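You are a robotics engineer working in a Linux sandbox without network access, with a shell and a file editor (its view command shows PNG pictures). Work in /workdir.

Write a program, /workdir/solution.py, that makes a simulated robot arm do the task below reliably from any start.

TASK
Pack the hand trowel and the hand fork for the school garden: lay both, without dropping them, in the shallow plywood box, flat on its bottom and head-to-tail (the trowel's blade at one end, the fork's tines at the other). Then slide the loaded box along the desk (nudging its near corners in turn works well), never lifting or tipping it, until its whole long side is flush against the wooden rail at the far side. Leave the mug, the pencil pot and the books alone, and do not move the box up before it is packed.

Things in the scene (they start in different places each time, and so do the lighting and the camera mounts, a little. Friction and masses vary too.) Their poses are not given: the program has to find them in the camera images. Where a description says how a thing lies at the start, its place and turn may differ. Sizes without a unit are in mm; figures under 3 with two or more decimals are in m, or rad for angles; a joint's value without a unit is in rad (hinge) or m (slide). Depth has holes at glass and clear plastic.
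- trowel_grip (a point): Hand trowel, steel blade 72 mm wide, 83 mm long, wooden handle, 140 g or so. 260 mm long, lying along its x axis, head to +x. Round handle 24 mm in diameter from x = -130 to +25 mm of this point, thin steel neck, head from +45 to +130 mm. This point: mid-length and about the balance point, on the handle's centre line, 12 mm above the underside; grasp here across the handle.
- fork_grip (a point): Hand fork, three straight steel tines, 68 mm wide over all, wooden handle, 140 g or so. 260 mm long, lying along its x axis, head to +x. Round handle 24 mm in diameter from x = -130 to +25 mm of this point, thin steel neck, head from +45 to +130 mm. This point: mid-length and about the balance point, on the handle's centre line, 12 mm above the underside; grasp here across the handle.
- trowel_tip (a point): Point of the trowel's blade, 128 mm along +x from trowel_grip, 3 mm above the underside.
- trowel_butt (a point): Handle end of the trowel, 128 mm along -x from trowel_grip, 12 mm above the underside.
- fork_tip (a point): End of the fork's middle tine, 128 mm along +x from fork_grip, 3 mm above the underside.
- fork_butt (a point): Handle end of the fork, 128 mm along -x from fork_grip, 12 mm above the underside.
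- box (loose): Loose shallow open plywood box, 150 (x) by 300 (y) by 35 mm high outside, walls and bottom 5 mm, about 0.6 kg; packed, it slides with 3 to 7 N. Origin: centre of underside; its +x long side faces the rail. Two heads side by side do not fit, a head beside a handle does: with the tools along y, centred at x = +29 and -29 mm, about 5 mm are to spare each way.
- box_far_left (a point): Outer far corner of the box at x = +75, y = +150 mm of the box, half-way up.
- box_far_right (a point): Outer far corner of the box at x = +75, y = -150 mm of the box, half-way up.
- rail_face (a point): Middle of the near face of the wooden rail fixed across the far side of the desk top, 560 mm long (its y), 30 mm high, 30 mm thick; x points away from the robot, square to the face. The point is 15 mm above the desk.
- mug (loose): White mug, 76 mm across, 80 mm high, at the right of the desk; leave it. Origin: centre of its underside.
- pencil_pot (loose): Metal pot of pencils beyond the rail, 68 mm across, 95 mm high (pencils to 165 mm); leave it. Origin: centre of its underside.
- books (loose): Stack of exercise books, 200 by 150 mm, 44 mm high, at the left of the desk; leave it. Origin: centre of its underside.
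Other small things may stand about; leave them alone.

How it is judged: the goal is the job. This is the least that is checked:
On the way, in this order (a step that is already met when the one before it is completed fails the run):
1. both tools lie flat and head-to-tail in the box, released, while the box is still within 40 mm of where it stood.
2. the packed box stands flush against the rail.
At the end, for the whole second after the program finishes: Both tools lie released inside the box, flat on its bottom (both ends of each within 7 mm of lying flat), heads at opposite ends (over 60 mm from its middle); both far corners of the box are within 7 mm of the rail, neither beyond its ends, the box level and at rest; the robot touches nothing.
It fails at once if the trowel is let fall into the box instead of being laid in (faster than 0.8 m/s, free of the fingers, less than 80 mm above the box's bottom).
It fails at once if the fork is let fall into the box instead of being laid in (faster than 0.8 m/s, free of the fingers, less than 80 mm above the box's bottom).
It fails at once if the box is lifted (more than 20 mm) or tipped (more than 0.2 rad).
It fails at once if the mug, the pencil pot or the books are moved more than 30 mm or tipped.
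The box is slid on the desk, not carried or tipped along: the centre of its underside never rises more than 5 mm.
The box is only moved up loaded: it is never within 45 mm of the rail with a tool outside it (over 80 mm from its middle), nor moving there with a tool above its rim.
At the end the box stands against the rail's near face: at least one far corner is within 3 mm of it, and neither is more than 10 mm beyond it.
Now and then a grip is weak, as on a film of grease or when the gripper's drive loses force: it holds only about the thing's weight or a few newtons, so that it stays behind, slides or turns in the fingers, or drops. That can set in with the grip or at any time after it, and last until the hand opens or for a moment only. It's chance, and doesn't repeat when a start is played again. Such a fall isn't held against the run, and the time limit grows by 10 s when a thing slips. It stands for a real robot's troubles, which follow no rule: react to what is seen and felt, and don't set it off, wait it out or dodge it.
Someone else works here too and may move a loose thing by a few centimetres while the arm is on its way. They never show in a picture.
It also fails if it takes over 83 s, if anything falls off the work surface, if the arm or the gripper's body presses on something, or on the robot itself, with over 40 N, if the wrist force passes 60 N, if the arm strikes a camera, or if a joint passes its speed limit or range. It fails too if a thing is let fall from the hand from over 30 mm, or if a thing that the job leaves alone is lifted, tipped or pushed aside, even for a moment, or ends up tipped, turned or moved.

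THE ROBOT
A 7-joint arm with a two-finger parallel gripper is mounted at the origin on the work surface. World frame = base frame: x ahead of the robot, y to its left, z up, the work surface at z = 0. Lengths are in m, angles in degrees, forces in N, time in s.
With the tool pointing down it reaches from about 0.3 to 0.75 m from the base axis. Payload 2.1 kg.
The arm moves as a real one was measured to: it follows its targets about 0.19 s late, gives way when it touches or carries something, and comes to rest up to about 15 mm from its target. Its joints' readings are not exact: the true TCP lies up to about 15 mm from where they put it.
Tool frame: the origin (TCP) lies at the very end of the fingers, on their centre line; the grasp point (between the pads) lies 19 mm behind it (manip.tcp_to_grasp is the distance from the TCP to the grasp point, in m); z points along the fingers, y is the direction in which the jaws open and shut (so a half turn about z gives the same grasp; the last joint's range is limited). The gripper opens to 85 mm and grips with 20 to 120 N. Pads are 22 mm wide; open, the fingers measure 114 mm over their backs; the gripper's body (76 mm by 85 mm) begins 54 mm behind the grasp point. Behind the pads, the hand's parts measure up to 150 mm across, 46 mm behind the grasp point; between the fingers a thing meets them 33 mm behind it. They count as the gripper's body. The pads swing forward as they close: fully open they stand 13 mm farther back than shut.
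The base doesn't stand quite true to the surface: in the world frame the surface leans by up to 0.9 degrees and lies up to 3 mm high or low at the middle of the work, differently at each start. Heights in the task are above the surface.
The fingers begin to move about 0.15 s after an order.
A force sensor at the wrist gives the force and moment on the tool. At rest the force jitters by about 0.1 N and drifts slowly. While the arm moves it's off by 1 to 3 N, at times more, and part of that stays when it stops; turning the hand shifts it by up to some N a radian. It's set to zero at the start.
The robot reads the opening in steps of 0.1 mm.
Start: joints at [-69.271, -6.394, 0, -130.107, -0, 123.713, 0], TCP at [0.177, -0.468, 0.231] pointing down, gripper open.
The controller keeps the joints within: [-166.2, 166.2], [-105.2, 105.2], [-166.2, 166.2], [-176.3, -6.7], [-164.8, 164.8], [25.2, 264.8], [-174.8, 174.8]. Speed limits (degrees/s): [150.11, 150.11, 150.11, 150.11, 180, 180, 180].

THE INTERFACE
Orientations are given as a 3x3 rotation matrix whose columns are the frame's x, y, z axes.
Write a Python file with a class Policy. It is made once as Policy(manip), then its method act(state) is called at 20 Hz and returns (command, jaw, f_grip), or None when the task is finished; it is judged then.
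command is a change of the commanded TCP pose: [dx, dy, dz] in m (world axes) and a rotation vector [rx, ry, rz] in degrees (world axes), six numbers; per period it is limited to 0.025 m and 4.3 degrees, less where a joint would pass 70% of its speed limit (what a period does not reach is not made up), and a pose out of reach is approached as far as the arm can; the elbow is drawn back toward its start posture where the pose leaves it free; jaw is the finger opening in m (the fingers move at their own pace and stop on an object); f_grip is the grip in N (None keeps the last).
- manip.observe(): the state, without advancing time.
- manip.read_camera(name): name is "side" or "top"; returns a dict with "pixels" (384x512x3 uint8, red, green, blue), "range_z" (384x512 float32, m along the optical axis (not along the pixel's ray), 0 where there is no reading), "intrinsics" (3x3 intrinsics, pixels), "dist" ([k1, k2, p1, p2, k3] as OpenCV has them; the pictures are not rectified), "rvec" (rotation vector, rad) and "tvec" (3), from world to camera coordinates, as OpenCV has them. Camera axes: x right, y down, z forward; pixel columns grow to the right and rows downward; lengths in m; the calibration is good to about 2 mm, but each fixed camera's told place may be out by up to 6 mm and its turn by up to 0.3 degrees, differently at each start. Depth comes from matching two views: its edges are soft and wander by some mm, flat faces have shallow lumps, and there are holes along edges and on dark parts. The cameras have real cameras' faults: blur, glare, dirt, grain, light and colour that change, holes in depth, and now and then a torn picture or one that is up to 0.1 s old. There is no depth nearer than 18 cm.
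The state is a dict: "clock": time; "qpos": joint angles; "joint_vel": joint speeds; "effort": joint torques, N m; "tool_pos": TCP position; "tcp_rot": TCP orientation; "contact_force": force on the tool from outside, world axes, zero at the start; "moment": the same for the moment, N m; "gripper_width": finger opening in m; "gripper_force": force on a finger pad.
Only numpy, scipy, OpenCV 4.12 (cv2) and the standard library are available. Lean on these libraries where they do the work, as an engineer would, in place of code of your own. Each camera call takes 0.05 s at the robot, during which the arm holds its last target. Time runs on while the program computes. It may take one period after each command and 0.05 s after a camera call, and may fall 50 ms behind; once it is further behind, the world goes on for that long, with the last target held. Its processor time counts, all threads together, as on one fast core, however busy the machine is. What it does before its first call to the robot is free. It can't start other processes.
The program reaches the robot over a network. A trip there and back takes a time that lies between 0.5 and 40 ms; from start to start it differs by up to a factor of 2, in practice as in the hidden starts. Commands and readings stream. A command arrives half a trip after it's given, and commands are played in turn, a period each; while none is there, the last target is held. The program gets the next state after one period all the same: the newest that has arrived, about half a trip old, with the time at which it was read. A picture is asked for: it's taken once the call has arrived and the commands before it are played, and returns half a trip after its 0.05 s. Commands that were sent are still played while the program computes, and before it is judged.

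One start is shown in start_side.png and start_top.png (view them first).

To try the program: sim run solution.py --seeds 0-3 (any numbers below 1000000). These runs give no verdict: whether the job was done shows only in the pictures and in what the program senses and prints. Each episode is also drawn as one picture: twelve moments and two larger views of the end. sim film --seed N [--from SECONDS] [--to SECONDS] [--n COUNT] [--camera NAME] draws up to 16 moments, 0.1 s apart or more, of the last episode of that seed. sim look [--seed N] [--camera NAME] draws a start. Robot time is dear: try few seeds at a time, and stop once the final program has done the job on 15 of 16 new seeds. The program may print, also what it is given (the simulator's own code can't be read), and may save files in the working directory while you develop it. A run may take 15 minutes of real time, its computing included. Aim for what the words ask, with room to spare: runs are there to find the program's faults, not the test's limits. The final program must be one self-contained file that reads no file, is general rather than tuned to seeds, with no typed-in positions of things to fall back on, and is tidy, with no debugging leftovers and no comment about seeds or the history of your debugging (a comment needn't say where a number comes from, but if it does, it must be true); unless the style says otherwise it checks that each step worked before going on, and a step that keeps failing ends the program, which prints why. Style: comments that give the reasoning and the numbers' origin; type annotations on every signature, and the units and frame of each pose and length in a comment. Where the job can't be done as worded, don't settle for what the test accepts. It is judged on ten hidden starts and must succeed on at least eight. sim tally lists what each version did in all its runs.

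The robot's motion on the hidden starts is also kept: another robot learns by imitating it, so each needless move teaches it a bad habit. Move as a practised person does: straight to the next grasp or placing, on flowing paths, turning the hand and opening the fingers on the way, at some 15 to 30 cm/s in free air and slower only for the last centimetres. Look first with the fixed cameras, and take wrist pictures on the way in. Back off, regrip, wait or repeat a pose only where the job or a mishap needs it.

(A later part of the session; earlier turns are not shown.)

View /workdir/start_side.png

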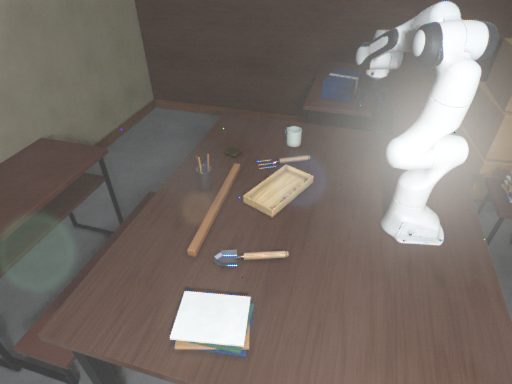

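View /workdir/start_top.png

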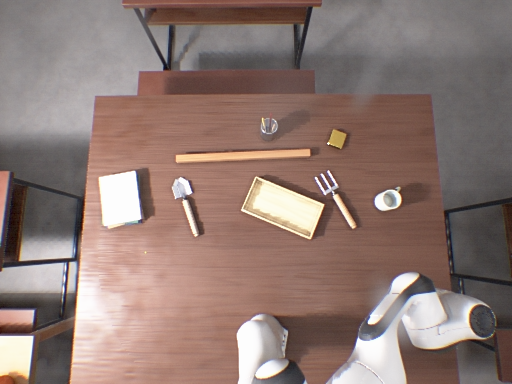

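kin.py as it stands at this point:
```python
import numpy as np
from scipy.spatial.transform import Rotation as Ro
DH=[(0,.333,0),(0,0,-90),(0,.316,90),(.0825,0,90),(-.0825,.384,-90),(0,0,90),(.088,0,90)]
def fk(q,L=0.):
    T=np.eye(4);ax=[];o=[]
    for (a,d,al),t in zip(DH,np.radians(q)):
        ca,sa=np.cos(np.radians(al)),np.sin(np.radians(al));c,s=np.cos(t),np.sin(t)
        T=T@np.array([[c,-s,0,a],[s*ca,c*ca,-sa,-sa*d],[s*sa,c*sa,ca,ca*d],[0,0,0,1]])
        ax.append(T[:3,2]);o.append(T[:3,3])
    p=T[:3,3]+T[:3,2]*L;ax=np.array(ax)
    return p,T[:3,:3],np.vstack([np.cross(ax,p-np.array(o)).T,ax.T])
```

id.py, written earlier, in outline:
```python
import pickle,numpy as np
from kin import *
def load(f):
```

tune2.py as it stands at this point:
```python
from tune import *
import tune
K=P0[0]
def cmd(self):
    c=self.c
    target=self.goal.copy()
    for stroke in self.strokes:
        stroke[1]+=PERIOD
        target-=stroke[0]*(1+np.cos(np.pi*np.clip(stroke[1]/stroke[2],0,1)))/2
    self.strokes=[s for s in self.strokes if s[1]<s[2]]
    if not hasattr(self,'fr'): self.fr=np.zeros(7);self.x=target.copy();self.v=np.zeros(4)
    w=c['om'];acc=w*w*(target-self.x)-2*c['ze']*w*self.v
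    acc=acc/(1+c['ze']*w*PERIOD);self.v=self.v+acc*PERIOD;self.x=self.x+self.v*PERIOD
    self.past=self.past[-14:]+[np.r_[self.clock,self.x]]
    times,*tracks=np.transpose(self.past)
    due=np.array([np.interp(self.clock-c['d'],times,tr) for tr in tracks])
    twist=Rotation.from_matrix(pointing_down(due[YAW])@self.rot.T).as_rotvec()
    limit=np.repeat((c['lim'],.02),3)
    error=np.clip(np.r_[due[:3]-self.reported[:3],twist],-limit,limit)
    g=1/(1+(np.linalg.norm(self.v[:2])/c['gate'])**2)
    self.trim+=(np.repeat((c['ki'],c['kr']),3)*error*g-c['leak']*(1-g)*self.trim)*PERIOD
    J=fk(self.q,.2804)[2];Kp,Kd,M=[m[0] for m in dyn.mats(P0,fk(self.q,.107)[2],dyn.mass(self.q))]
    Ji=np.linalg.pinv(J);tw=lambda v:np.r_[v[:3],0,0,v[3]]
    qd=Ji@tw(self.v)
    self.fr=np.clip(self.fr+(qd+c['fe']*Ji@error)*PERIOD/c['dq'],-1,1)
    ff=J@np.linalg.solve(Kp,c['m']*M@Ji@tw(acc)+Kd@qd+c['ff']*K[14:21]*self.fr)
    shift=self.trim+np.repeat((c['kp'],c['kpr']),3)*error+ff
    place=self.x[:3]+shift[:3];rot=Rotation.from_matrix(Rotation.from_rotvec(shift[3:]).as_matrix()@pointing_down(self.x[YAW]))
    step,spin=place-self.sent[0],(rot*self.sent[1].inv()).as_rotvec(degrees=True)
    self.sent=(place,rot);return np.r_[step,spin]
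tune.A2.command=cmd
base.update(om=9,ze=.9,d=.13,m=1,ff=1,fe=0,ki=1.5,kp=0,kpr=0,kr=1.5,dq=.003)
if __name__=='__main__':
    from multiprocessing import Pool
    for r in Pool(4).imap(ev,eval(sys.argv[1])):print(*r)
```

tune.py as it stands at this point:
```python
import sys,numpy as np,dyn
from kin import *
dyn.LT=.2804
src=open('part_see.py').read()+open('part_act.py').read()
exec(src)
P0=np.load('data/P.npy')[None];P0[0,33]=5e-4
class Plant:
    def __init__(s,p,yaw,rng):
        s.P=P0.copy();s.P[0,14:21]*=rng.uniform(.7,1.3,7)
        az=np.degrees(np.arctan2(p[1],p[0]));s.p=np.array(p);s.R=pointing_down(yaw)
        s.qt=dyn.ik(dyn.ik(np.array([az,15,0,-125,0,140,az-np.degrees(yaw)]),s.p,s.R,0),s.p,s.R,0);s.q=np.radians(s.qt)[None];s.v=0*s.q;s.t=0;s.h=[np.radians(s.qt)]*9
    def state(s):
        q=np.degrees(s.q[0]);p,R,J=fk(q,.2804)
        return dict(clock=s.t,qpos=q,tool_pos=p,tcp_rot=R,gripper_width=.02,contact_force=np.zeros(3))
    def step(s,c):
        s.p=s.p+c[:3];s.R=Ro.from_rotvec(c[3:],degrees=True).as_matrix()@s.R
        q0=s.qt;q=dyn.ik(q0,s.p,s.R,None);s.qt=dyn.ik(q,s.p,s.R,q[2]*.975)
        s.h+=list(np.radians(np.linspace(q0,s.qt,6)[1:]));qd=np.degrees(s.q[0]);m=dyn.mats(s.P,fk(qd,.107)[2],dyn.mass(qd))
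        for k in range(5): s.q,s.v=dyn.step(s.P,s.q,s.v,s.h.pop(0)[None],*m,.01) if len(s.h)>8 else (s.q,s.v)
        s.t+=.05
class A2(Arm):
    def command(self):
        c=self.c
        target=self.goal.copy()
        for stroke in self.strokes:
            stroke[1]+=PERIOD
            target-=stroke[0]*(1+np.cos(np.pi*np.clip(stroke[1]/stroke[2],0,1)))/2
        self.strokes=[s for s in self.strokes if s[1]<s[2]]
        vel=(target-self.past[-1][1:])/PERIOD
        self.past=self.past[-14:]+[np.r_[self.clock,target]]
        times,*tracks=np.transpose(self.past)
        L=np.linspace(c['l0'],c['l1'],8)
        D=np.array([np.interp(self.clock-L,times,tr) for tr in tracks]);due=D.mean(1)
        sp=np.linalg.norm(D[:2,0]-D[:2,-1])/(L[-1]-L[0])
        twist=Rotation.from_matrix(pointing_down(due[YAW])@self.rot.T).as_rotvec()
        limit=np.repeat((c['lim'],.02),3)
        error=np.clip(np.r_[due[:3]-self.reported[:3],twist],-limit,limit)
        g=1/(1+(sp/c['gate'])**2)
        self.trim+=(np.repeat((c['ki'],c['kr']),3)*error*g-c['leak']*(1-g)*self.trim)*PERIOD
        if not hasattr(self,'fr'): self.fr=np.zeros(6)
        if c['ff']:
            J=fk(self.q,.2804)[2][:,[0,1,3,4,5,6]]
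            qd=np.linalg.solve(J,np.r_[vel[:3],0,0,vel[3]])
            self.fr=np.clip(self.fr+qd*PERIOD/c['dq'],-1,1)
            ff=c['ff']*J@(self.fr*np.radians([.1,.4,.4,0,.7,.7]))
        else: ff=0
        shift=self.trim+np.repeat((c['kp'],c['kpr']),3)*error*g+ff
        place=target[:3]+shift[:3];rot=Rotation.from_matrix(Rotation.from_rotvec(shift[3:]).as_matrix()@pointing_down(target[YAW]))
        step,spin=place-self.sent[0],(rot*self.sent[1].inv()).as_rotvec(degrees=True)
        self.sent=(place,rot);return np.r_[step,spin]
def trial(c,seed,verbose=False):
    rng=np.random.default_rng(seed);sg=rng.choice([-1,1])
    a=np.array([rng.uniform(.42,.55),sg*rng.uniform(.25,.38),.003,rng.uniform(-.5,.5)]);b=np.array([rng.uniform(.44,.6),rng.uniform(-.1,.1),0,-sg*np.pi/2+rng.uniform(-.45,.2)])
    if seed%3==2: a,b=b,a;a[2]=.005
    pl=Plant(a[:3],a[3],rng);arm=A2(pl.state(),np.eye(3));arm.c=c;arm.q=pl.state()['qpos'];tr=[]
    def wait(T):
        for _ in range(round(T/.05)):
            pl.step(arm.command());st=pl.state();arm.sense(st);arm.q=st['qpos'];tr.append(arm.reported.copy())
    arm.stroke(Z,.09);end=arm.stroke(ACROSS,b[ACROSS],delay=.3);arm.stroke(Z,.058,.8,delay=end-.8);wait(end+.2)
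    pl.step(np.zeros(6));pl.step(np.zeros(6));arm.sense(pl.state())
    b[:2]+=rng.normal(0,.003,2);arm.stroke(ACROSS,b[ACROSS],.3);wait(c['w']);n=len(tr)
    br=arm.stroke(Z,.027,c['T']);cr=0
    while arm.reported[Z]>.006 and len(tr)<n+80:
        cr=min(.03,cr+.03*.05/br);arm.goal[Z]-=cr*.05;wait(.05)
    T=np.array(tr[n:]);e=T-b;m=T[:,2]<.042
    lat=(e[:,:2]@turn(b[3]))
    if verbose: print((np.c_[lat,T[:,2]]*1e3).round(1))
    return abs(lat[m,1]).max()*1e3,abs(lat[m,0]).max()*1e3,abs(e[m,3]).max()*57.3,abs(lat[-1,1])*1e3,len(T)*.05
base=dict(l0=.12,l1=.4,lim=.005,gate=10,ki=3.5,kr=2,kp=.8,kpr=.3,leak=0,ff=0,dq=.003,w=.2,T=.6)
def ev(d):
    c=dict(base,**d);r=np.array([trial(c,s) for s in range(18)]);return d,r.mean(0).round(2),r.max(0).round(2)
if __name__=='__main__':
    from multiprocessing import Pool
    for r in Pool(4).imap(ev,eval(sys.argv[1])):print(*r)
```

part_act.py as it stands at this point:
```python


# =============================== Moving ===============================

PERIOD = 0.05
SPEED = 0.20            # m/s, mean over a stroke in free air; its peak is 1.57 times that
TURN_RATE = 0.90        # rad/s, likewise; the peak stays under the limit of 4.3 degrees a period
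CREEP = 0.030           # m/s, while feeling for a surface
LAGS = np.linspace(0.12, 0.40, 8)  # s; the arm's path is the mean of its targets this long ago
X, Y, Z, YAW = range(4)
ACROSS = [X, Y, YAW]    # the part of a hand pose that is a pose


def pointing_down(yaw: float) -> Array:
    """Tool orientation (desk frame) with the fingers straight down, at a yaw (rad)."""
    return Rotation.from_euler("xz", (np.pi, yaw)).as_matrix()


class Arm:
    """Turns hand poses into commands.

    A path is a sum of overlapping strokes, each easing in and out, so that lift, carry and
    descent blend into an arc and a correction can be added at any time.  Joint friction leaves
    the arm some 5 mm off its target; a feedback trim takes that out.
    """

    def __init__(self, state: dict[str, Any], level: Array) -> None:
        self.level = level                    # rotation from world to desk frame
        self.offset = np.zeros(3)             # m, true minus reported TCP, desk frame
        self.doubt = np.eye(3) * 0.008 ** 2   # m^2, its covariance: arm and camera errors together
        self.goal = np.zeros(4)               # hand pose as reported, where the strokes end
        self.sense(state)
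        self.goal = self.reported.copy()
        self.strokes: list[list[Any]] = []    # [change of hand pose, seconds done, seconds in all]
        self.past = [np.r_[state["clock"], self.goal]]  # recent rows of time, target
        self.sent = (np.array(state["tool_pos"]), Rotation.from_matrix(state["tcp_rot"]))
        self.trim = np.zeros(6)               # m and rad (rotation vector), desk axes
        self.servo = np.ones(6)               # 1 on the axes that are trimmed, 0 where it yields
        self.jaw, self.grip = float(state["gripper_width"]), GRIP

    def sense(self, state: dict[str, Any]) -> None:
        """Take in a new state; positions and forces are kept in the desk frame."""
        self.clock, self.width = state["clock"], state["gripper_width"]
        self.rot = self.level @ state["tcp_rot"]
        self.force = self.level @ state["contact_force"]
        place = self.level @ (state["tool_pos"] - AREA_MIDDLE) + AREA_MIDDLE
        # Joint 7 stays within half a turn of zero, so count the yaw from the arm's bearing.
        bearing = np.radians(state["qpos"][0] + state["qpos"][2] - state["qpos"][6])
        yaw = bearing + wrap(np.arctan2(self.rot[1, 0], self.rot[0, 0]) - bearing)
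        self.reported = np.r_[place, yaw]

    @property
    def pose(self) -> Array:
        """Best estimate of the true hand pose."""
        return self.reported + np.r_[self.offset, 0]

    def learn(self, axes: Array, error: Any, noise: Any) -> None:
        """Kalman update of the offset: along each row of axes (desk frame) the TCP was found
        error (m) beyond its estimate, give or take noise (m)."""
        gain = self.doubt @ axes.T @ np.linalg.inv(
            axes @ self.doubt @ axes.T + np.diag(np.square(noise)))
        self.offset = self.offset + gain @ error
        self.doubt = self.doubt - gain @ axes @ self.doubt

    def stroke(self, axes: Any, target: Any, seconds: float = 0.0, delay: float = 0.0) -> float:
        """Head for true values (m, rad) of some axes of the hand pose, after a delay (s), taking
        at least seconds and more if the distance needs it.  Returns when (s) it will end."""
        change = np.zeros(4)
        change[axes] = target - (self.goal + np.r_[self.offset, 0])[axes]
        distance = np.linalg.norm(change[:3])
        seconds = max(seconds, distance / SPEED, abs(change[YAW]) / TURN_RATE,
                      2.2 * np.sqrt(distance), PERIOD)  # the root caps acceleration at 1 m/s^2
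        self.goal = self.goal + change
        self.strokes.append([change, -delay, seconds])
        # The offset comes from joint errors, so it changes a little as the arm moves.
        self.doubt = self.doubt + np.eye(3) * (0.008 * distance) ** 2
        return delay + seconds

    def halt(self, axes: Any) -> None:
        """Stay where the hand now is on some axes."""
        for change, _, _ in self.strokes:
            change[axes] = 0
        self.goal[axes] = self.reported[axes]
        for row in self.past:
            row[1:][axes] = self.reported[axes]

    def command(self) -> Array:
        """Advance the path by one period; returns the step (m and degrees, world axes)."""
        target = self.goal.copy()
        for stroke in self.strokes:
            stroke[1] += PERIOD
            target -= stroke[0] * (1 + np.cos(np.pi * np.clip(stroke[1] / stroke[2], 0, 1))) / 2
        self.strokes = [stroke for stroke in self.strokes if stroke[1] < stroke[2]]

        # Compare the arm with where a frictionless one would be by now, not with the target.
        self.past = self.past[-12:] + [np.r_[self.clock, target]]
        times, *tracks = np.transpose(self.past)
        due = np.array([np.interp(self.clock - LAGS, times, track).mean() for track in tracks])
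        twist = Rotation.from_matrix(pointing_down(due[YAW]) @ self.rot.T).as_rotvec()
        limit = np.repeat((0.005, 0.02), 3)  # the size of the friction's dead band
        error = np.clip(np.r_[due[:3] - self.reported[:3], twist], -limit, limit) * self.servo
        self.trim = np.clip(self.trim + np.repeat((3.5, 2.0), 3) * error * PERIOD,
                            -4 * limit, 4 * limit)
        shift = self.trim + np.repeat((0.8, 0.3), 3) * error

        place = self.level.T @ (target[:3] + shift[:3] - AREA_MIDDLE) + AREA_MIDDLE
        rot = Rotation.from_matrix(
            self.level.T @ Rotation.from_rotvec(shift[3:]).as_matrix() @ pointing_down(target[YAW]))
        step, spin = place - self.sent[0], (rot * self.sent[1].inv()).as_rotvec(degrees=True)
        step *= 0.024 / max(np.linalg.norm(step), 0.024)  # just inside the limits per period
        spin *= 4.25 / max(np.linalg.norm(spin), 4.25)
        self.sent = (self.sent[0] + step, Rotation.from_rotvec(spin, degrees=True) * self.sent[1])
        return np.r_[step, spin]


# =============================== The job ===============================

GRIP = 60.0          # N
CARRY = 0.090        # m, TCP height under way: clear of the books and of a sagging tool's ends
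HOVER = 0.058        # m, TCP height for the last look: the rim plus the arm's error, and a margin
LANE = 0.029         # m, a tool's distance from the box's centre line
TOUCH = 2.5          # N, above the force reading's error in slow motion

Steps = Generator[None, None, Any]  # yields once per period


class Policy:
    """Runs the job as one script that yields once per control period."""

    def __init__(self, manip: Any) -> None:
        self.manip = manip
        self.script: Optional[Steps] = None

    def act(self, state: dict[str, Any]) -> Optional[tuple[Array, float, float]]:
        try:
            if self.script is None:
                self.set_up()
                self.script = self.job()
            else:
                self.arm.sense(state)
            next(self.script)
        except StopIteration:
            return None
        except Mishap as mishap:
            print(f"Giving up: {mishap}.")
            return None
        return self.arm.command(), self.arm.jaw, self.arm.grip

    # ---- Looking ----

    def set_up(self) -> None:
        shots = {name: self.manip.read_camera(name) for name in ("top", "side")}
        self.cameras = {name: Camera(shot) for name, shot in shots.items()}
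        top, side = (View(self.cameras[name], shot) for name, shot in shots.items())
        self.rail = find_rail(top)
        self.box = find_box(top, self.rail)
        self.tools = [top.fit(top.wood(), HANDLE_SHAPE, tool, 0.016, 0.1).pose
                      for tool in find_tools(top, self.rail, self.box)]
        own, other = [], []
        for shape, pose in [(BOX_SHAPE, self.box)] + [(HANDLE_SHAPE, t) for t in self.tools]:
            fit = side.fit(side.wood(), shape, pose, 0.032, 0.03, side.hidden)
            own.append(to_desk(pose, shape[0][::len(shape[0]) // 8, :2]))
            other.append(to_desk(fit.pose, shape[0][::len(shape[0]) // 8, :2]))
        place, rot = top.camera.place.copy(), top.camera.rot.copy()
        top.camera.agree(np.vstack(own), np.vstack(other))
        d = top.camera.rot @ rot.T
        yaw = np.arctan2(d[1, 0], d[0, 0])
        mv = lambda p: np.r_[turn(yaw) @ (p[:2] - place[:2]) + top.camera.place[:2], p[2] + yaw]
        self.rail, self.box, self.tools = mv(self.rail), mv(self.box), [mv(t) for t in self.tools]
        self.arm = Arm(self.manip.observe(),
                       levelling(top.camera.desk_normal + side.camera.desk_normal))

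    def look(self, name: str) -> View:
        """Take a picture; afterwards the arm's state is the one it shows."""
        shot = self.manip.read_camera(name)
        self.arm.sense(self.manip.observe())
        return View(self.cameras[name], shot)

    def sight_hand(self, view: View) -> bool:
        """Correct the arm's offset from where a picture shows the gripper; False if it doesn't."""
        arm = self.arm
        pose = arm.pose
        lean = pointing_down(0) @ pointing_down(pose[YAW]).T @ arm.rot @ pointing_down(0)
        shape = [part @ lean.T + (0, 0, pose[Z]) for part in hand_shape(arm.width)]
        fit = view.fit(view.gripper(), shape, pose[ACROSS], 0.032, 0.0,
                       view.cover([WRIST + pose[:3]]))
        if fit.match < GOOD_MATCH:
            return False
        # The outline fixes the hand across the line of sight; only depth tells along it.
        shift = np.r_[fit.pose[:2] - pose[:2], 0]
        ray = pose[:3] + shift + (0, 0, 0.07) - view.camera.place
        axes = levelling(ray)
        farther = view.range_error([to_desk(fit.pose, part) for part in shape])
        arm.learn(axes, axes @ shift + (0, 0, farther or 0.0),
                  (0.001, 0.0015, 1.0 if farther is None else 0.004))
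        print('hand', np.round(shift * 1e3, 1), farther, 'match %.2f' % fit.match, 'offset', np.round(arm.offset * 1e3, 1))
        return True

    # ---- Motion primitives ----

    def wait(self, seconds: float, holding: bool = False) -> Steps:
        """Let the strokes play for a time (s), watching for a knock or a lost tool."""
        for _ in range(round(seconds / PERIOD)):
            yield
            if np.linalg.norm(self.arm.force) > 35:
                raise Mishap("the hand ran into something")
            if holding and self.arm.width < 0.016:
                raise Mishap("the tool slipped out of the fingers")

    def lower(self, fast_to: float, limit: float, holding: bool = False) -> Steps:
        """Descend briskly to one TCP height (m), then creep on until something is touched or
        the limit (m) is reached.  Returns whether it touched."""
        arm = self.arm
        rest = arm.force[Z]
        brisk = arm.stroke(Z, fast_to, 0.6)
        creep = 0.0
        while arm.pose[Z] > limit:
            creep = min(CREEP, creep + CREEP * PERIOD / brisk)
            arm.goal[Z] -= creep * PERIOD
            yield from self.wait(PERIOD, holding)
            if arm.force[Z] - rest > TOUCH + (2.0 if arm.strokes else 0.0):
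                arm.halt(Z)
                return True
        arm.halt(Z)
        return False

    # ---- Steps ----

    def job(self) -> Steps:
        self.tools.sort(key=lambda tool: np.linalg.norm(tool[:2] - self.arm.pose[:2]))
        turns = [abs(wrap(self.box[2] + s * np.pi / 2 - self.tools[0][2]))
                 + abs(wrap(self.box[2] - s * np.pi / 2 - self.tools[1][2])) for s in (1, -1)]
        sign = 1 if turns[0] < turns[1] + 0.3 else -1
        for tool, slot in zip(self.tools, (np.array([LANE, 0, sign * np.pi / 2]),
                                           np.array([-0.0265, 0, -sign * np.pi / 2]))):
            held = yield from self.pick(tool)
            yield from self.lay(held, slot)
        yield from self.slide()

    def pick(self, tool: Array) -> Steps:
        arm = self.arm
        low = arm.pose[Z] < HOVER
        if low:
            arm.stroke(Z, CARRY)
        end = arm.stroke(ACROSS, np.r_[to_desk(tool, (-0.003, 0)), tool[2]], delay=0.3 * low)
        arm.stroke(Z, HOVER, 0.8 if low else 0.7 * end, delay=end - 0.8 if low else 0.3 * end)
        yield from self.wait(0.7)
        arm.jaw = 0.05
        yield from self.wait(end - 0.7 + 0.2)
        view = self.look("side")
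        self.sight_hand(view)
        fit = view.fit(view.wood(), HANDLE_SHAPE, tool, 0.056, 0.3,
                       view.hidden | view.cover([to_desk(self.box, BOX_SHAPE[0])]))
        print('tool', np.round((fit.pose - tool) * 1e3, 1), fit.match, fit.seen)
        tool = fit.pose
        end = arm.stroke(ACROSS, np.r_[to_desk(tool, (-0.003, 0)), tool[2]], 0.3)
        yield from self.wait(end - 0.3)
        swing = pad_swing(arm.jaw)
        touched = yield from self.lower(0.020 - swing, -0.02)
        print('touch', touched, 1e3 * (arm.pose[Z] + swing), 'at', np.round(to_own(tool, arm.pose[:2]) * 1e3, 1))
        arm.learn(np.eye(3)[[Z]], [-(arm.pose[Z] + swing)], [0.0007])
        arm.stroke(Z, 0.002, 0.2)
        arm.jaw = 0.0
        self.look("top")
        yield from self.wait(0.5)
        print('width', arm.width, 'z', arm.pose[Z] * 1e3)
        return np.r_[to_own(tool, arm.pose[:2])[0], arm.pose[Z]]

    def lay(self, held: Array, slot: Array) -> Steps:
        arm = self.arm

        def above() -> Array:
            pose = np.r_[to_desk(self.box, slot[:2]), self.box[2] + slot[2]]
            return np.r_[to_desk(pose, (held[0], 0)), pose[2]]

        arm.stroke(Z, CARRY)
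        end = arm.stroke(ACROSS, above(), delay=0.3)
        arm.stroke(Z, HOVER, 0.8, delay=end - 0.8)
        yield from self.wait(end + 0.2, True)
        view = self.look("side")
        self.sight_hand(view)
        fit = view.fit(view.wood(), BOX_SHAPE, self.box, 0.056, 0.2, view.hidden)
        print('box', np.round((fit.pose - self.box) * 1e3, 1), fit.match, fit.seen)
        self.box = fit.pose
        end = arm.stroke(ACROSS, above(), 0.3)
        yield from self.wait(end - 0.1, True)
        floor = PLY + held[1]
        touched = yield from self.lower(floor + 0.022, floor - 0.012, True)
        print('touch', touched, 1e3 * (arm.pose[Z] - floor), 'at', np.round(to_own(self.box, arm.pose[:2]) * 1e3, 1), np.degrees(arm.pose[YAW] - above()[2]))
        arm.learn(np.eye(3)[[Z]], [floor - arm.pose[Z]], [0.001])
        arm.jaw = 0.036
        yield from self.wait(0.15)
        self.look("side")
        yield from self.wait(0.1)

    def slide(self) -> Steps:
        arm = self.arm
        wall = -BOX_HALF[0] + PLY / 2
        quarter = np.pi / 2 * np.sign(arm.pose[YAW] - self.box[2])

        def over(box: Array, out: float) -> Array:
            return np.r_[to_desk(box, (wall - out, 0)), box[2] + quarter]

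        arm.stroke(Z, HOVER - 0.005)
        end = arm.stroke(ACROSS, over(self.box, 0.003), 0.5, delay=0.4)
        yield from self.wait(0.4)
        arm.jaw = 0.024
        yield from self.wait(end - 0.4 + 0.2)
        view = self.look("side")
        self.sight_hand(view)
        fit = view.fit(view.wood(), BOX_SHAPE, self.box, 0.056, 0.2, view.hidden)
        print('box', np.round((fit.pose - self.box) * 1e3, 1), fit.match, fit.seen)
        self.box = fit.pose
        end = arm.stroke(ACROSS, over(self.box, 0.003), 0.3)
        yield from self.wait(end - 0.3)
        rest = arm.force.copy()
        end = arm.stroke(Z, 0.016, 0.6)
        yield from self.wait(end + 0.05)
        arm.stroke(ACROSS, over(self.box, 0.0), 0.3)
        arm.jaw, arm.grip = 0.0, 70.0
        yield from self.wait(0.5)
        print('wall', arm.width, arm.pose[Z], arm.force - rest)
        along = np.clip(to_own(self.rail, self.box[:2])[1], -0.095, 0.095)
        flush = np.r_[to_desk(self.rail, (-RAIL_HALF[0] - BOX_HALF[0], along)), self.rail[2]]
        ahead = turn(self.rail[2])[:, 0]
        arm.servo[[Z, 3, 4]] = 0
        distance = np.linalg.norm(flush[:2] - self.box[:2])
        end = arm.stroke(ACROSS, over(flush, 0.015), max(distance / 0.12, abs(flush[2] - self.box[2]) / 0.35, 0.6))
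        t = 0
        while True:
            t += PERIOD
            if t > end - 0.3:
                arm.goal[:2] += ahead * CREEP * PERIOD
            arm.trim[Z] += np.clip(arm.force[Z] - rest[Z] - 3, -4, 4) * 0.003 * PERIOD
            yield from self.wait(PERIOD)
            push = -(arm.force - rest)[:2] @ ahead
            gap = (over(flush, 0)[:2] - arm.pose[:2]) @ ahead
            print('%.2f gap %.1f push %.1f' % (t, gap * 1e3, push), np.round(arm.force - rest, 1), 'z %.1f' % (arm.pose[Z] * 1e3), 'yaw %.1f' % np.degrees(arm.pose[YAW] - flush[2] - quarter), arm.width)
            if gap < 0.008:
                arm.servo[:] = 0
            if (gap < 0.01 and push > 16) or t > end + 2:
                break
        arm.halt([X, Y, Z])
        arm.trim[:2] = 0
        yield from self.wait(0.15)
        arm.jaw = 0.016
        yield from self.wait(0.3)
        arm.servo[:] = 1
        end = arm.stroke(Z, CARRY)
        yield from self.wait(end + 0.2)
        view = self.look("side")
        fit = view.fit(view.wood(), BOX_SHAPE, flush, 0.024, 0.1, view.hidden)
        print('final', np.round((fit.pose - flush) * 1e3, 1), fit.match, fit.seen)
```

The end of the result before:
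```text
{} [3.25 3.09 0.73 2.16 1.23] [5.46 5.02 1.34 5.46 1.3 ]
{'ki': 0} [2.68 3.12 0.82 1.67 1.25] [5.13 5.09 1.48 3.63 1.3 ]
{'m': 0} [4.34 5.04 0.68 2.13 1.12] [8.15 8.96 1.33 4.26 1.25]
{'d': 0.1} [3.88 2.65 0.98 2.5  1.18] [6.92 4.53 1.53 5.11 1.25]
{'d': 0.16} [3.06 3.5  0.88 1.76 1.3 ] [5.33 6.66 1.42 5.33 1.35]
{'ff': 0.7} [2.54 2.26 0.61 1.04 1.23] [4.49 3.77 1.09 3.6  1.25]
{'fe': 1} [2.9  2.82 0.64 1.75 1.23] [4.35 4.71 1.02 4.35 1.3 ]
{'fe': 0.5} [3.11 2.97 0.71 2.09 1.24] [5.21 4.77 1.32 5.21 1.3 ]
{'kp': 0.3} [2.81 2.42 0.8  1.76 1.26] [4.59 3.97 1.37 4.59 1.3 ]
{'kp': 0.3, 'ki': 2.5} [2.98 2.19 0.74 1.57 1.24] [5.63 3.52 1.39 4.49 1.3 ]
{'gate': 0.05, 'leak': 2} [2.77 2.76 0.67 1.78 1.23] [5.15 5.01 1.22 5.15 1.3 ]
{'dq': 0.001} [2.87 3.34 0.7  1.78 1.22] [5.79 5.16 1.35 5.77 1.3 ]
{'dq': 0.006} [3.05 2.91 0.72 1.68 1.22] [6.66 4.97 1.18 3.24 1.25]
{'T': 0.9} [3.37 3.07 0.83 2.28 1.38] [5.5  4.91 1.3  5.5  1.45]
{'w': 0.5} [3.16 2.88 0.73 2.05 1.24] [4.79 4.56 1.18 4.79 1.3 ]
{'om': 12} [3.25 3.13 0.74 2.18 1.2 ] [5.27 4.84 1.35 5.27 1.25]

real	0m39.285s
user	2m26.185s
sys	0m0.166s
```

```bash
cd /workdir; python - <<'E'
s=open('tune.py').read()
s=s.replace("""        error=np.clip(np.r_[due[:3]-self.reported[:3],twist],-limit,limit)
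        g=""","""        raw=np.r_[due[:3]-self.reported[:3],twist]
        error=np.clip(raw,-limit,limit)
        de=(error-getattr(self,'le',error))/PERIOD;self.le=error
        g=""").replace("*error*g+ff","*error*g+ff+np.repeat((c['kd'],c['kdr']),3)*de*g").replace("base=dict(","base=dict(kd=0,kdr=0,")
open('tune.py','w').write(s)
s=open('tune2.py').read()
s=s.replace("    g=1/","    de=(error-getattr(self,'le',error))/PERIOD;self.le=error\n    g=1/").replace("*error+ff","*error+ff+c['kd']*de*[1,1,1,0,0,0]")
open('tune2.py','w').write(s)
E
export OMP_NUM_THREADS=1; python tune.py "[dict(lim=.015,kr=1.5,kpr=0,ki=ki,kp=kp,kd=kd) for ki,kp,kd in ((3,.8,.1),(3,.8,.2),(4,1.2,.2),(4,1.2,.3),(2,1,.2),(5,1.5,.3),(3,1.5,.25),(3,2,.35))]+[dict(lim=.015,kr=1.5,kpr=0,ki=4,kp=1.2,kd=.2,**d) for d in (dict(T=.9),dict(w=.5),dict(ff=.6),dict(gate=.1),dict(l0=.1,l1=.5),dict(l0=.2,l1=.5),dict(l0=.1,l1=.3),dict(gate=.05,leak=2))]"; python tune2.py "[dict(lim=.015,ff=ff,ki=ki,kp=kp,kd=kd) for ki,kp,kd in ((3,.8,.1),(4,1.2,.2),(2,1,.2),(3,1.5,.25)) for ff in (0,.4,.7)]"
```

```text
{'lim': 0.015, 'kr': 1.5, 'kpr': 0, 'ki': 3, 'kp': 0.8, 'kd': 0.1} [3.85 2.12 1.4  0.88 1.29] [6.37 4.12 1.96 2.06 1.3 ]
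{'lim': 0.015, 'kr': 1.5, 'kpr': 0, 'ki': 3, 'kp': 0.8, 'kd': 0.2} [17.72 19.94  2.22 14.43  0.81] [28.39 25.93  2.98 28.39  1.  ]
{'lim': 0.015, 'kr': 1.5, 'kpr': 0, 'ki': 4, 'kp': 1.2, 'kd': 0.2} [27.16 27.77  2.19 18.03  0.82] [35.21 60.57  3.12 35.21  1.  ]
{'lim': 0.015, 'kr': 1.5, 'kpr': 0, 'ki': 4, 'kp': 1.2, 'kd': 0.3} [122.87  62.67 995.01  92.98   0.54] [  760.76   325.53 17130.75   760.76     0.95]
{'lim': 0.015, 'kr': 1.5, 'kpr': 0, 'ki': 2, 'kp': 1, 'kd': 0.2} [22.32 24.27  2.15 16.86  0.81] [31.5  41.12  2.81 31.5   1.  ]
{'lim': 0.015, 'ff': 0, 'ki': 3, 'kp': 0.8, 'kd': 0.1} [2.31 1.51 0.42 0.9  1.26] [5.18 3.16 0.79 2.84 1.3 ]
{'lim': 0.015, 'ff': 0.4, 'ki': 3, 'kp': 0.8, 'kd': 0.1} [1.92 1.31 0.58 0.63 1.25] [3.47 2.6  0.94 1.36 1.25]
{'lim': 0.015, 'ff': 0.7, 'ki': 3, 'kp': 0.8, 'kd': 0.1} [2.02 1.79 0.67 0.98 1.25] [3.19 3.56 1.14 2.28 1.3 ]
{'lim': 0.015, 'ff': 0, 'ki': 4, 'kp': 1.2, 'kd': 0.2} [21.68 23.62  1.2  15.88  0.79] [31.92 34.61  1.82 30.36  1.  ]
{'lim': 0.015, 'ff': 0.4, 'ki': 4, 'kp': 1.2, 'kd': 0.2} [20.83 24.1   1.17 15.89  0.8 ] [32.   32.43  1.88 30.39  1.05]
{'lim': 0.015, 'ff': 0.7, 'ki': 4, 'kp': 1.2, 'kd': 0.2} [21.04 23.69  1.39 14.17  0.8 ] [31.87 33.2   1.62 31.87  1.05]
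{'lim': 0.015, 'ff': 0, 'ki': 2, 'kp': 1, 'kd': 0.2} [16.25 20.73  1.14 12.73  0.85] [28.59 26.59  1.8  24.47  1.3 ]
{'lim': 0.015, 'ff': 0.4, 'ki': 2, 'kp': 1, 'kd': 0.2} [15.55 21.34  1.14 10.88  0.86] [27.1  27.54  1.78 23.16  1.35]
{'lim': 0.015, 'ff': 0.7, 'ki': 2, 'kp': 1, 'kd': 0.2} [15.92 21.25  1.32 11.98  0.8 ] [25.59 28.01  1.88 23.66  1.  ]
{'lim': 0.015, 'ff': 0, 'ki': 3, 'kp': 1.5, 'kd': 0.25} [33.34 41.87  1.3  21.53  0.74] [44.2  78.15  2.23 39.36  0.95]
{'lim': 0.015, 'ff': 0.4, 'ki': 3, 'kp': 1.5, 'kd': 0.25} [ 105.92   54.15 1160.3    58.12    0.66] [  759.53   266.76 19419.08   640.95     0.85]
multiprocessing.pool.RemoteTraceback: 
"""
Traceback (most recent call last):
  File "/workdir/tune.py", line 73, in ev
    c=dict(base,**d);r=np.array([trial(c,s) for s in range(18)]);return d,r.mean(0).round(2),r.max(0).round(2)
                                 ~~~~~^^^^^
  File "/workdir/tune.py", line 67, in trial
    T=np.array(tr[n:]);e=T-b;m=T[:,2]<.042
                         ~^~
ValueError: operands could not be broadcast together with shapes (0,) (4,) 
"""

The above exception was the direct cause of the following exception:

Traceback (most recent call last):
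  File "/workdir/tune.py", line 76, in <module>
    for r in Pool(4).imap(ev,eval(sys.argv[1])):print(*r)
             ~~~~~~~~~~~~^^^^^^^^^^^^^^^^^^^^^^
ValueError: operands could not be broadcast together with shapes (0,) (4,) 
multiprocessing.pool.RemoteTraceback: 
"""
Traceback (most recent call last):
  File "/workdir/tune.py", line 73, in ev
    c=dict(base,**d);r=np.array([trial(c,s) for s in range(18)]);return d,r.mean(0).round(2),r.max(0).round(2)
                                 ~~~~~^^^^^
  File "/workdir/tune.py", line 67, in trial
    T=np.array(tr[n:]);e=T-b;m=T[:,2]<.042
                         ~^~
ValueError: operands could not be broadcast together with shapes (0,) (4,) 
"""

The above exception was the direct cause of the following exception:

Traceback (most recent call last):
  File "/workdir/tune2.py", line 36, in <module>
    for r in Pool(4).imap(ev,eval(sys.argv[1])):print(*r)
             ~~~~~~~~~~~~^^^^^^^^^^^^^^^^^^^^^^
ValueError: operands could not be broadcast together with shapes (0,) (4,)
```

```bash
cd /workdir; cat > fit2.py <<'E'
import numpy as np,pickle,sys,dyn
from kin import *
from id import load,prep
dyn.LT=.2804
def geo(q):
    T=np.eye(4);ax=[];o=[]
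    for (a,d,al),t in zip(DH,np.radians(q)):
        ca,sa=np.cos(np.radians(al)),np.sin(np.radians(al));c,s=np.cos(t),np.sin(t)
        T=T@np.array([[c,-s,0,a],[s*ca,c*ca,-sa,-sa*d],[s*sa,c*sa,ca,ca*d],[0,0,0,1]])
        ax.append(T[:3,2]);o.append(T[:3,3])
    ax=np.array(ax);o=np.array(o)
    def lin(p,n): J=np.cross(ax,p-o).T;J[:,n:]=0;return J.T@J
    fl=o[6]+.107*ax[6]
    return np.array([lin(o[3],3),lin(o[5],5),lin(fl,7),ax@ax.T])
# P: Kq7 Kd7 f7 arm7 | m_elbow m_wrist m_flange | Kx Dx delay
def mats(P,G):
    I=np.eye(7);e=lambda k:P[:,k,None,None]
    return P[:,0:7,None]*I+e(31)*G[2],P[:,7:14,None]*I+e(32)*G[2],P[:,21:28,None]*I+e(28)*G[0]+e(29)*G[1]+e(30)*G[2]
def step(P,q,v,qt,Kp,Kd,M,dt):
    f=(P[:,14:21]/(abs(v)+5e-4))[:,:,None]*np.eye(7)
    v=np.linalg.solve(M+dt*(Kd+f),M@v[...,None]+dt*Kp@(qt-q)[...,None])[...,0]
    return q+dt*v,v
def data(L):
    t,tc,q,v=prep(L);qq=q[0];QT=[]
    for i,l in enumerate(L): qq=dyn.ik(qq,l[1],l[2],np.interp(tc[i]+.25,t,q[:,2]));QT.append(qq)
    kt=np.maximum.accumulate(np.c_[tc,tc+.0499].ravel());QT=np.radians(QT);kq=np.stack([np.vstack([QT[:1],QT[:-1]]),QT],1).reshape(-1,7)
    z=np.array([l[0]['tool_pos'][2] for l in L]);free=np.array([z[max(0,i-6):i+2].min()>.02 for i in range(len(z))])
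    return t,np.radians(q),v,kt,kq,[geo(x) for x in q],[fk(x,.2804)[2] for x in q],free,z>.02
def sim(P,D):
    out=[]
    for t,Q,V,kt,kq,Gs,Jt,free,up in D:
        q=np.tile(Q[0],(len(P),1));v=0*q
        for i in range(len(t)-1):
            if not up[i]: q=np.tile(Q[i+1],(len(P),1));v=0*q+V[i+1];continue
            m=mats(P,Gs[i]);n=max(1,round((t[i+1]-t[i])/.01));dt=(t[i+1]-t[i])/n
            tt=t[i]+dt*(np.arange(n)[:,None]+.5)-P[:,33]+.03
            qt=np.stack([np.interp(tt,kt,kq[:,j]) for j in range(7)],-1)
            for k in range(n): q,v=step(P,q,v,qt[k],*m,dt)
            if up[i+1]: out.append((q-Q[i+1])@Jt[i+1].T*[1,1,1,.2,.2,.2])
    return np.stack(out,1)*1e3
def fit(D,x0,lam=3,n=8):
    x=x0.copy()
    for it in range(n):
        X=np.vstack([x,x+.02*np.eye(len(x))]);E=sim(np.exp(X),D);e=E.reshape(len(X),-1);Jm=(e[1:]-e[0]).T/.02
        if it in(0,n-1):print(it,E[0].std(0),E[0].mean(0))
        c=[x+np.clip(np.linalg.solve(Jm.T@Jm+(lam+l)*np.eye(len(x)),-Jm.T@e[0]-lam*(x-x0)),-.7,.7) for l in (0,10,100,1e3,1e4)]
        x=c[np.argmin((sim(np.exp(np.array(c)),D)**2).sum((1,2)))]
    P=np.exp(x);print(P[:28].reshape(4,7),P[28:]);return P
x0=np.log(np.r_[[30,25,60,20,35,25,4],[7,6,10,4,5,3,.6],[.4,1,.9,.8,.8,.5,.1],[.2]*6,.04,5,3,2.5,350,38,.09])
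if __name__=='__main__':
    np.set_printoptions(precision=3,suppress=True,linewidth=200)
    D=[data(load('data/e1_0.pkl')[:365])]+[data(load(f'data/run{n}.pkl')) for n in sys.argv[1:]]
    np.save('data/P2.npy',fit(D,x0,10))
    print('seed 3 check',sim(np.load('data/P2.npy')[None],[data(load('data/e2_0.pkl'))])[0].std(0))
E
OMP_NUM_THREADS=1 python fit2.py 0
```

```text
0 [4.887 1.462 2.134 0.537 1.659 1.854] [ 1.23   0.334  2.255 -0.062 -0.692  0.245]
7 [3.883 1.176 1.78  0.514 1.456 0.874] [ 1.415  0.131  2.228  0.088 -0.71   0.374]
[[31.432 11.108 40.516  5.344 66.359 35.431  4.115]
 [ 5.599  3.027  4.242  2.454 10.635  4.462  0.653]
 [ 0.555  0.809  0.494  0.744  1.106  0.627  0.075]
 [ 0.543  0.133  0.76   0.088  0.254  0.286  0.024]] [  1.865   2.163   3.51  403.218  53.33    0.091]
seed 3 check [1.412 2.895 1.463 2.05  1.004 1.148]
```

```bash
cd /workdir; python - <<'E'
s=open('fit2.py').read()
s=s.replace("for k in range(n): q,v=step(P,q,v,qt[k],*m,dt)","sag=np.linalg.solve(m[0],-P[:,34,None,None]*Jt[i][2][:,None])[...,0]\n            for k in range(n): q,v=step(P,q,v,qt[k]+sag,*m,dt)")
s=s.replace("350,38,.09]","350,38,.09,1]").replace("data(load(f'data/run{n}.pkl'))","data(load(f'data/run{n}.pkl')[:310])").replace("z>.02\n","z>.025\n").replace("[:365])]+","[:365]),data(load('data/e2_0.pkl'))]+")
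open('fit2.py','w').write(s)
E
OMP_NUM_THREADS=1 python fit2.py 0
```

```text
0 [1.63  1.518 1.93  0.735 0.753 1.843] [-1.007  0.838  0.625  0.122  0.265  0.637]
7 [0.816 0.887 1.    0.574 0.523 0.87 ] [-0.793  0.195  0.376  0.314  0.167  0.396]
[[27.415 35.804 42.845 28.333 14.47  42.772  5.771]
 [ 6.033  9.143  5.445  7.691  2.035  5.908  0.842]
 [ 0.682  1.396  0.402  1.289  0.261  0.635  0.106]
 [ 0.324  0.255  0.693  0.139  0.082  0.126  0.019]] [  7.239   1.683   5.305 602.208  72.193   0.103   1.875]
seed 3 check [0.927 0.775 0.804 0.628 0.646 0.806]
```

```bash
cd /workdir; python - <<'E'
s=open('part_act.py').read()
a=s.index('LAGS =');b=s.index('X, Y, Z')
s=s[:a]+s[b:]
s=s.replace('''class Arm:
''','''# The arm's links as modified Denavit-Hartenberg rows (m, m, degrees), those of a Franka arm.
LINKS = ((0, 0.333, 0), (0, 0, -90), (0, 0.316, 90), (0.0825, 0, 90), (-0.0825, 0.384, -90),
         (0, 0, 90), (0.088, 0, 90))
FLANGE, TCP = 0.107, 0.2804  # m along the last joint's axis
# The arm as springs, dampers and masses, fitted to its logged motion to about 1 mm.
STIFFNESS = np.diag([27.4, 35.8, 42.8, 28.3, 14.5, 42.8, 5.8])  # N m / rad
DAMPING = np.diag([6.0, 9.1, 5.4, 7.7, 2.0, 5.9, 0.84])         # N m s / rad
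ROTORS = np.diag([0.32, 0.26, 0.69, 0.14, 0.08, 0.13, 0.02])    # kg m^2
FRICTION = np.array([0.68, 1.40, 0.40, 1.29, 0.26, 0.64, 0.11])  # N m
FLANGE_SPRING, FLANGE_DAMPER = 602.0, 72.0                      # N / m, N s / m
ELBOW_MASS, WRIST_MASS, HAND_MASS = 7.2, 1.7, 5.3               # kg
SAG = 1.9                                                       # N, weight it doesn't make up for
DELAY = 0.14                                                    # s, from command to response


def arm_model(joints: Array) -> tuple[Array, Array, Array, Array]:
    """At joint angles (rad): the TCP's Jacobian (world axes) and the arm's stiffness, damping
    and inertia in joint space."""
    rot, place, axes, origins = np.eye(3), np.zeros(3), [], []
    for (length, rise, twist), angle in zip(LINKS, joints):
        step = Rotation.from_euler("XZ", (np.radians(twist), angle)).as_matrix()
        place = place + rot @ ((length, 0, 0) + rise * step[:, 2])
        rot = rot @ step
        axes.append(rot[:, 2])
        origins.append(place)
    axes, origins = np.array(axes), np.array(origins)

    def rates(point: Array, count: int) -> Array:
        """Velocity of a point per unit speed of each of the first count joints."""
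        return np.cross(axes, point - origins).T * (np.arange(7) < count)

    elbow, wrist = rates(origins[3], 3), rates(origins[5], 5)
    flange = rates(place + FLANGE * axes[6], 7)
    return (np.vstack([rates(place + TCP * axes[6], 7), axes.T]),
            STIFFNESS + FLANGE_SPRING * flange.T @ flange,
            DAMPING + FLANGE_DAMPER * flange.T @ flange,
            ROTORS + ELBOW_MASS * elbow.T @ elbow + WRIST_MASS * wrist.T @ wrist
            + HAND_MASS * flange.T @ flange)


C = dict(om=12, ff=.5, dq=.003, ki=3, kp=.7, kd=.07, kr=1.5, lim=.008, d=.14, m=1)


class Arm:
''')
s=s.replace("""        self.past = [np.r_[""","""        self.target, self.rate = self.goal.copy(), np.zeros(4)  # the smoothed path and its speed
        self.drag = np.zeros(7)               # -1 to 1: which way each joint's friction acts
        self.error = np.zeros(6)
        self.past = [np.r_[""")
s=s.replace("""        self.rot = self.level @""","""        self.joints = np.radians(state["qpos"])
        self.rot = self.level @""").replace("""np.radians(state["qpos"][0] + state["qpos"][2] - state["qpos"][6])""","self.joints[0] + self.joints[2] - self.joints[6]")
s=s.replace("""        self.goal[axes] = self.reported[axes]
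""","""        self.goal[axes] = self.target[axes] = self.reported[axes]
        self.rate[axes] = 0
""")
a=s.index('        target = self.goal.copy()\n        for stroke');b=s.index('        step, spin = place')
s=s[:a]+'''        path = self.goal.copy()
        for stroke in self.strokes:
            stroke[1] += PERIOD
            path -= stroke[0] * (1 + np.cos(np.pi * np.clip(stroke[1] / stroke[2], 0, 1))) / 2
        self.strokes = [stroke for stroke in self.strokes if stroke[1] < stroke[2]]
        # A well-damped filter at 12 rad/s rounds off the strokes' steps in acceleration.
        w = C['om']
        accel = (w * w * (path - self.target) - 1.8 * w * self.rate) / (1 + 0.9 * w * PERIOD)
        self.rate = self.rate + accel * PERIOD
        self.target = self.target + self.rate * PERIOD

        # Lead the target by as much as the springs must stretch to drive this motion.
        jacobian, stiffness, damping, inertia = arm_model(self.joints)
        to_joints = np.linalg.pinv(jacobian)[:, [0, 1, 2, 5]]
        speeds = to_joints @ self.rate
        self.drag = np.clip(self.drag + speeds * PERIOD / C['dq'], -1, 1)
        torque = (C['m'] * inertia @ to_joints @ accel + damping @ speeds + SAG * jacobian[Z]
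                  + C['ff'] * FRICTION * self.drag)
        lead = jacobian @ np.linalg.solve(stiffness, torque)

        # Feedback takes out the rest, comparing with the target as it was a delay ago.
        self.past = self.past[-6:] + [np.r_[self.clock, self.target]]
        times, *tracks = np.transpose(self.past)
        due = np.array([np.interp(self.clock - C['d'], times, track) for track in tracks])
        twist = Rotation.from_matrix(pointing_down(due[YAW]) @ self.rot.T).as_rotvec()
        limit = np.repeat((C['lim'], 0.02), 3)
        error = np.clip(np.r_[due[:3] - self.reported[:3], twist], -limit, limit) * self.servo
        self.trim = np.clip(self.trim + np.repeat((C['ki'], C['kr']), 3) * error * PERIOD,
                            -3 * limit, 3 * limit)
        shift = lead + self.trim
        shift[:3] += (C['kp'] * error + C['kd'] * (error - self.error) / PERIOD)[:3]
        self.error = error

        place = self.level.T @ (self.target[:3] + shift[:3] - AREA_MIDDLE) + AREA_MIDDLE
        rot = Rotation.from_matrix(self.level.T @ Rotation.from_rotvec(shift[3:]).as_matrix()
                                   @ pointing_down(self.target[YAW]))
'''+s[b:]
open('part_act.py','w').write(s)
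E
cat > tune3.py <<'E'
import tune,fit2
from tune import *
P2=np.load('data/P2.npy')[None]
class Plant2(Plant):
    def __init__(s,p,yaw,rng):
        super().__init__(p,yaw,rng);s.two=rng.random()<.6;s.P2=P2.copy();s.P2[0,14:21]*=rng.uniform(.75,1.25,7);s.P2[0,:14]*=rng.uniform(.9,1.1,14)
        s.h+=s.h[:rng.integers(0,4)];s.n=len(s.h)
    def step(s,c):
        s.p=s.p+c[:3];s.R=Ro.from_rotvec(c[3:],degrees=True).as_matrix()@s.R
        q0=s.qt;q=dyn.ik(q0,s.p,s.R,None);s.qt=dyn.ik(q,s.p,s.R,q[2]*.975)
        s.h+=list(np.radians(np.linspace(q0,s.qt,6)[1:]));qd=np.degrees(s.q[0])
        m=fit2.mats(s.P2,fit2.geo(qd)) if s.two else dyn.mats(s.P,fk(qd,.107)[2],dyn.mass(qd))
        sag=np.linalg.solve(m[0][0],-1.9*fk(qd,.28)[2][2])
        for k in range(5): s.q,s.v=(fit2.step(s.P2,s.q,s.v,s.h.pop(0)[None]+sag,*m,.01) if s.two else dyn.step(s.P,s.q,s.v,s.h.pop(0)[None]+sag,*m,.01))
        s.t+=.05
tune.Plant=Plant2;tune.A2=tune.Arm
C0=dict(tune.C)
def ev2(d):
    tune.C.update(C0);tune.C.update(d);return ev(d)
if __name__=='__main__':
    from multiprocessing import Pool
    for r in Pool(4).imap(ev2,eval(sys.argv[1])):print(*r)
E
OMP_NUM_THREADS=1 python tune3.py "[{},dict(ff=.8),dict(ff=.3),dict(kd=0),dict(kd=.04),dict(kd=.1),dict(kp=.4,ki=2,kd=.04),dict(kp=.7,ki=2),dict(kp=1,ki=2,kd=.09),dict(d=.11),dict(d=.17),dict(om=9),dict(T=.8),dict(w=.4),dict(dq=.001),dict(lim=.004),dict(m=.7),dict(kr=.7),dict(kp=.4,ki=2,kd=.04,ff=.8),dict(kp=.5,ki=1.2,kd=.06,ff=.8)]"
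```

```text
{} [2.7  2.06 1.3  1.24 1.27] [4.49 3.75 2.09 2.59 1.3 ]
{'ff': 0.8} [3.01 2.39 1.27 1.42 1.27] [5.52 4.43 2.26 3.91 1.3 ]
{'ff': 0.3} [2.6  1.94 1.26 1.15 1.28] [4.4  3.78 1.95 2.56 1.35]
{'kd': 0} [3.77 2.45 1.48 2.05 1.23] [6.66 5.15 2.36 5.58 1.35]
{'kd': 0.04} [2.91 2.03 1.34 1.28 1.28] [5.16 3.49 2.1  3.45 1.35]
{'kd': 0.1} [2.54 2.09 1.31 1.16 1.26] [4.22 3.96 2.16 3.12 1.3 ]
{'kp': 0.4, 'ki': 2, 'kd': 0.04} [2.36 1.22 1.3  0.91 1.23] [4.74 3.18 2.   2.16 1.25]
{'kp': 0.7, 'ki': 2} [2.17 1.75 1.3  0.83 1.26] [4.42 3.12 2.13 1.91 1.3 ]
{'kp': 1, 'ki': 2, 'kd': 0.09} [2.96 3.2  1.47 1.22 1.23] [5.36 5.69 2.34 3.74 1.3 ]
{'d': 0.11} [3.04 2.39 1.83 1.7  1.22] [5.18 4.2  2.31 4.09 1.3 ]
{'d': 0.17} [2.55 1.84 0.71 0.86 1.28] [4.35 3.03 1.25 2.66 1.35]
{'om': 9} [2.49 1.65 1.36 1.15 1.31] [4.27 3.07 2.24 2.75 1.35]
{'T': 0.8} [2.54 1.92 1.16 1.14 1.36] [4.27 3.73 1.8  2.76 1.4 ]
{'w': 0.4} [3.13 1.8  1.04 1.05 1.28] [5.41 4.27 1.54 2.   1.35]
{'dq': 0.001} [2.57 2.13 1.27 1.07 1.27] [4.76 3.85 2.07 2.61 1.3 ]
{'lim': 0.004} [2.34 1.65 1.29 1.2  1.27] [3.94 2.99 1.95 2.77 1.3 ]
{'m': 0.7} [3.43 2.55 1.29 1.23 1.3 ] [5.96 4.57 2.06 3.61 1.35]
{'kr': 0.7} [2.59 2.03 1.15 1.2  1.28] [4.6  3.98 1.75 2.45 1.35]
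{'kp': 0.4, 'ki': 2, 'kd': 0.04, 'ff': 0.8} [2.78 1.54 1.27 1.29 1.23] [4.72 3.73 2.1  3.6  1.3 ]
{'kp': 0.5, 'ki': 1.2, 'kd': 0.06, 'ff': 0.8} [2.53 1.69 1.3  1.12 1.23] [5.29 4.06 2.24 2.29 1.25]
```

```bash
cd /workdir; OMP_NUM_THREADS=1 python tune3.py "[dict(dict(kp=.55,ki=2,kd=.06,d=.18,om=10,T=.7,lim=.005,kr=1),**d) for d in [{},dict(m=1.2),dict(d=.2),dict(d=.16),dict(ff=.3),dict(ff=0),dict(ff=.7),dict(kd=.09),dict(kp=.8,kd=.09),dict(ki=1.4),dict(w=0.05),dict(T=1),dict(dq=.001),dict(dq=.008),dict(lim=.003,ki=3,kp=.8,kd=.09),dict(w=.4)]]"
```

```text
{'kp': 0.55, 'ki': 2, 'kd': 0.06, 'd': 0.18, 'om': 10, 'T': 0.7, 'lim': 0.005, 'kr': 1} [2.3  1.73 0.63 0.72 1.35] [4.82 3.97 1.05 2.2  1.4 ]
{'kp': 0.55, 'ki': 2, 'kd': 0.06, 'd': 0.18, 'om': 10, 'T': 0.7, 'lim': 0.005, 'kr': 1, 'm': 1.2} [2.14 1.5  0.62 0.65 1.34] [4.76 4.13 1.   1.7  1.4 ]
{'kp': 0.55, 'ki': 2, 'kd': 0.06, 'd': 0.2, 'om': 10, 'T': 0.7, 'lim': 0.005, 'kr': 1} [2.55 1.93 0.69 0.76 1.37] [6.81 5.11 1.2  1.92 1.4 ]
{'kp': 0.55, 'ki': 2, 'kd': 0.06, 'd': 0.16, 'om': 10, 'T': 0.7, 'lim': 0.005, 'kr': 1} [2.11 1.6  0.89 0.61 1.33] [4.02 3.34 1.5  2.01 1.4 ]
{'kp': 0.55, 'ki': 2, 'kd': 0.06, 'd': 0.18, 'om': 10, 'T': 0.7, 'lim': 0.005, 'kr': 1, 'ff': 0.3} [2.58 1.61 0.54 0.78 1.36] [5.42 4.78 1.07 1.96 1.4 ]
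{'kp': 0.55, 'ki': 2, 'kd': 0.06, 'd': 0.18, 'om': 10, 'T': 0.7, 'lim': 0.005, 'kr': 1, 'ff': 0} [3.1  1.7  0.47 0.97 1.36] [6.81 5.91 1.06 3.05 1.4 ]
{'kp': 0.55, 'ki': 2, 'kd': 0.06, 'd': 0.18, 'om': 10, 'T': 0.7, 'lim': 0.005, 'kr': 1, 'ff': 0.7} [2.32 1.98 0.7  0.75 1.35] [4.74 3.16 1.24 2.06 1.4 ]
{'kp': 0.55, 'ki': 2, 'kd': 0.09, 'd': 0.18, 'om': 10, 'T': 0.7, 'lim': 0.005, 'kr': 1} [2.25 1.9  0.63 0.73 1.34] [5.05 3.86 0.99 2.17 1.4 ]
{'kp': 0.8, 'ki': 2, 'kd': 0.09, 'd': 0.18, 'om': 10, 'T': 0.7, 'lim': 0.005, 'kr': 1} [2.43 2.09 0.66 0.69 1.33] [4.39 3.59 1.   1.89 1.4 ]
{'kp': 0.55, 'ki': 1.4, 'kd': 0.06, 'd': 0.18, 'om': 10, 'T': 0.7, 'lim': 0.005, 'kr': 1} [2.43 2.03 0.62 1.02 1.34] [5.41 4.08 0.98 2.57 1.4 ]
{'kp': 0.55, 'ki': 2, 'kd': 0.06, 'd': 0.18, 'om': 10, 'T': 0.7, 'lim': 0.005, 'kr': 1, 'w': 0.05} [2.4  1.68 0.63 0.74 1.34] [5.58 4.42 1.17 2.02 1.4 ]
{'kp': 0.55, 'ki': 2, 'kd': 0.06, 'd': 0.18, 'om': 10, 'T': 1, 'lim': 0.005, 'kr': 1} [2.05 1.6  0.62 0.65 1.49] [4.38 3.43 0.96 2.01 1.55]
{'kp': 0.55, 'ki': 2, 'kd': 0.06, 'd': 0.18, 'om': 10, 'T': 0.7, 'lim': 0.005, 'kr': 1, 'dq': 0.001} [2.19 1.77 0.63 0.6  1.35] [4.99 4.6  1.04 1.74 1.4 ]
{'kp': 0.55, 'ki': 2, 'kd': 0.06, 'd': 0.18, 'om': 10, 'T': 0.7, 'lim': 0.005, 'kr': 1, 'dq': 0.008} [2.34 1.56 0.63 0.83 1.36] [4.47 3.68 1.06 2.26 1.4 ]
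{'kp': 0.8, 'ki': 3, 'kd': 0.09, 'd': 0.18, 'om': 10, 'T': 0.7, 'lim': 0.003, 'kr': 1} [2.37 1.68 0.67 0.62 1.35] [5.06 3.52 1.09 2.01 1.4 ]
{'kp': 0.55, 'ki': 2, 'kd': 0.06, 'd': 0.18, 'om': 10, 'T': 0.7, 'lim': 0.005, 'kr': 1, 'w': 0.4} [2.22 1.36 0.6  0.66 1.36] [4.66 3.17 0.91 2.19 1.4 ]
```

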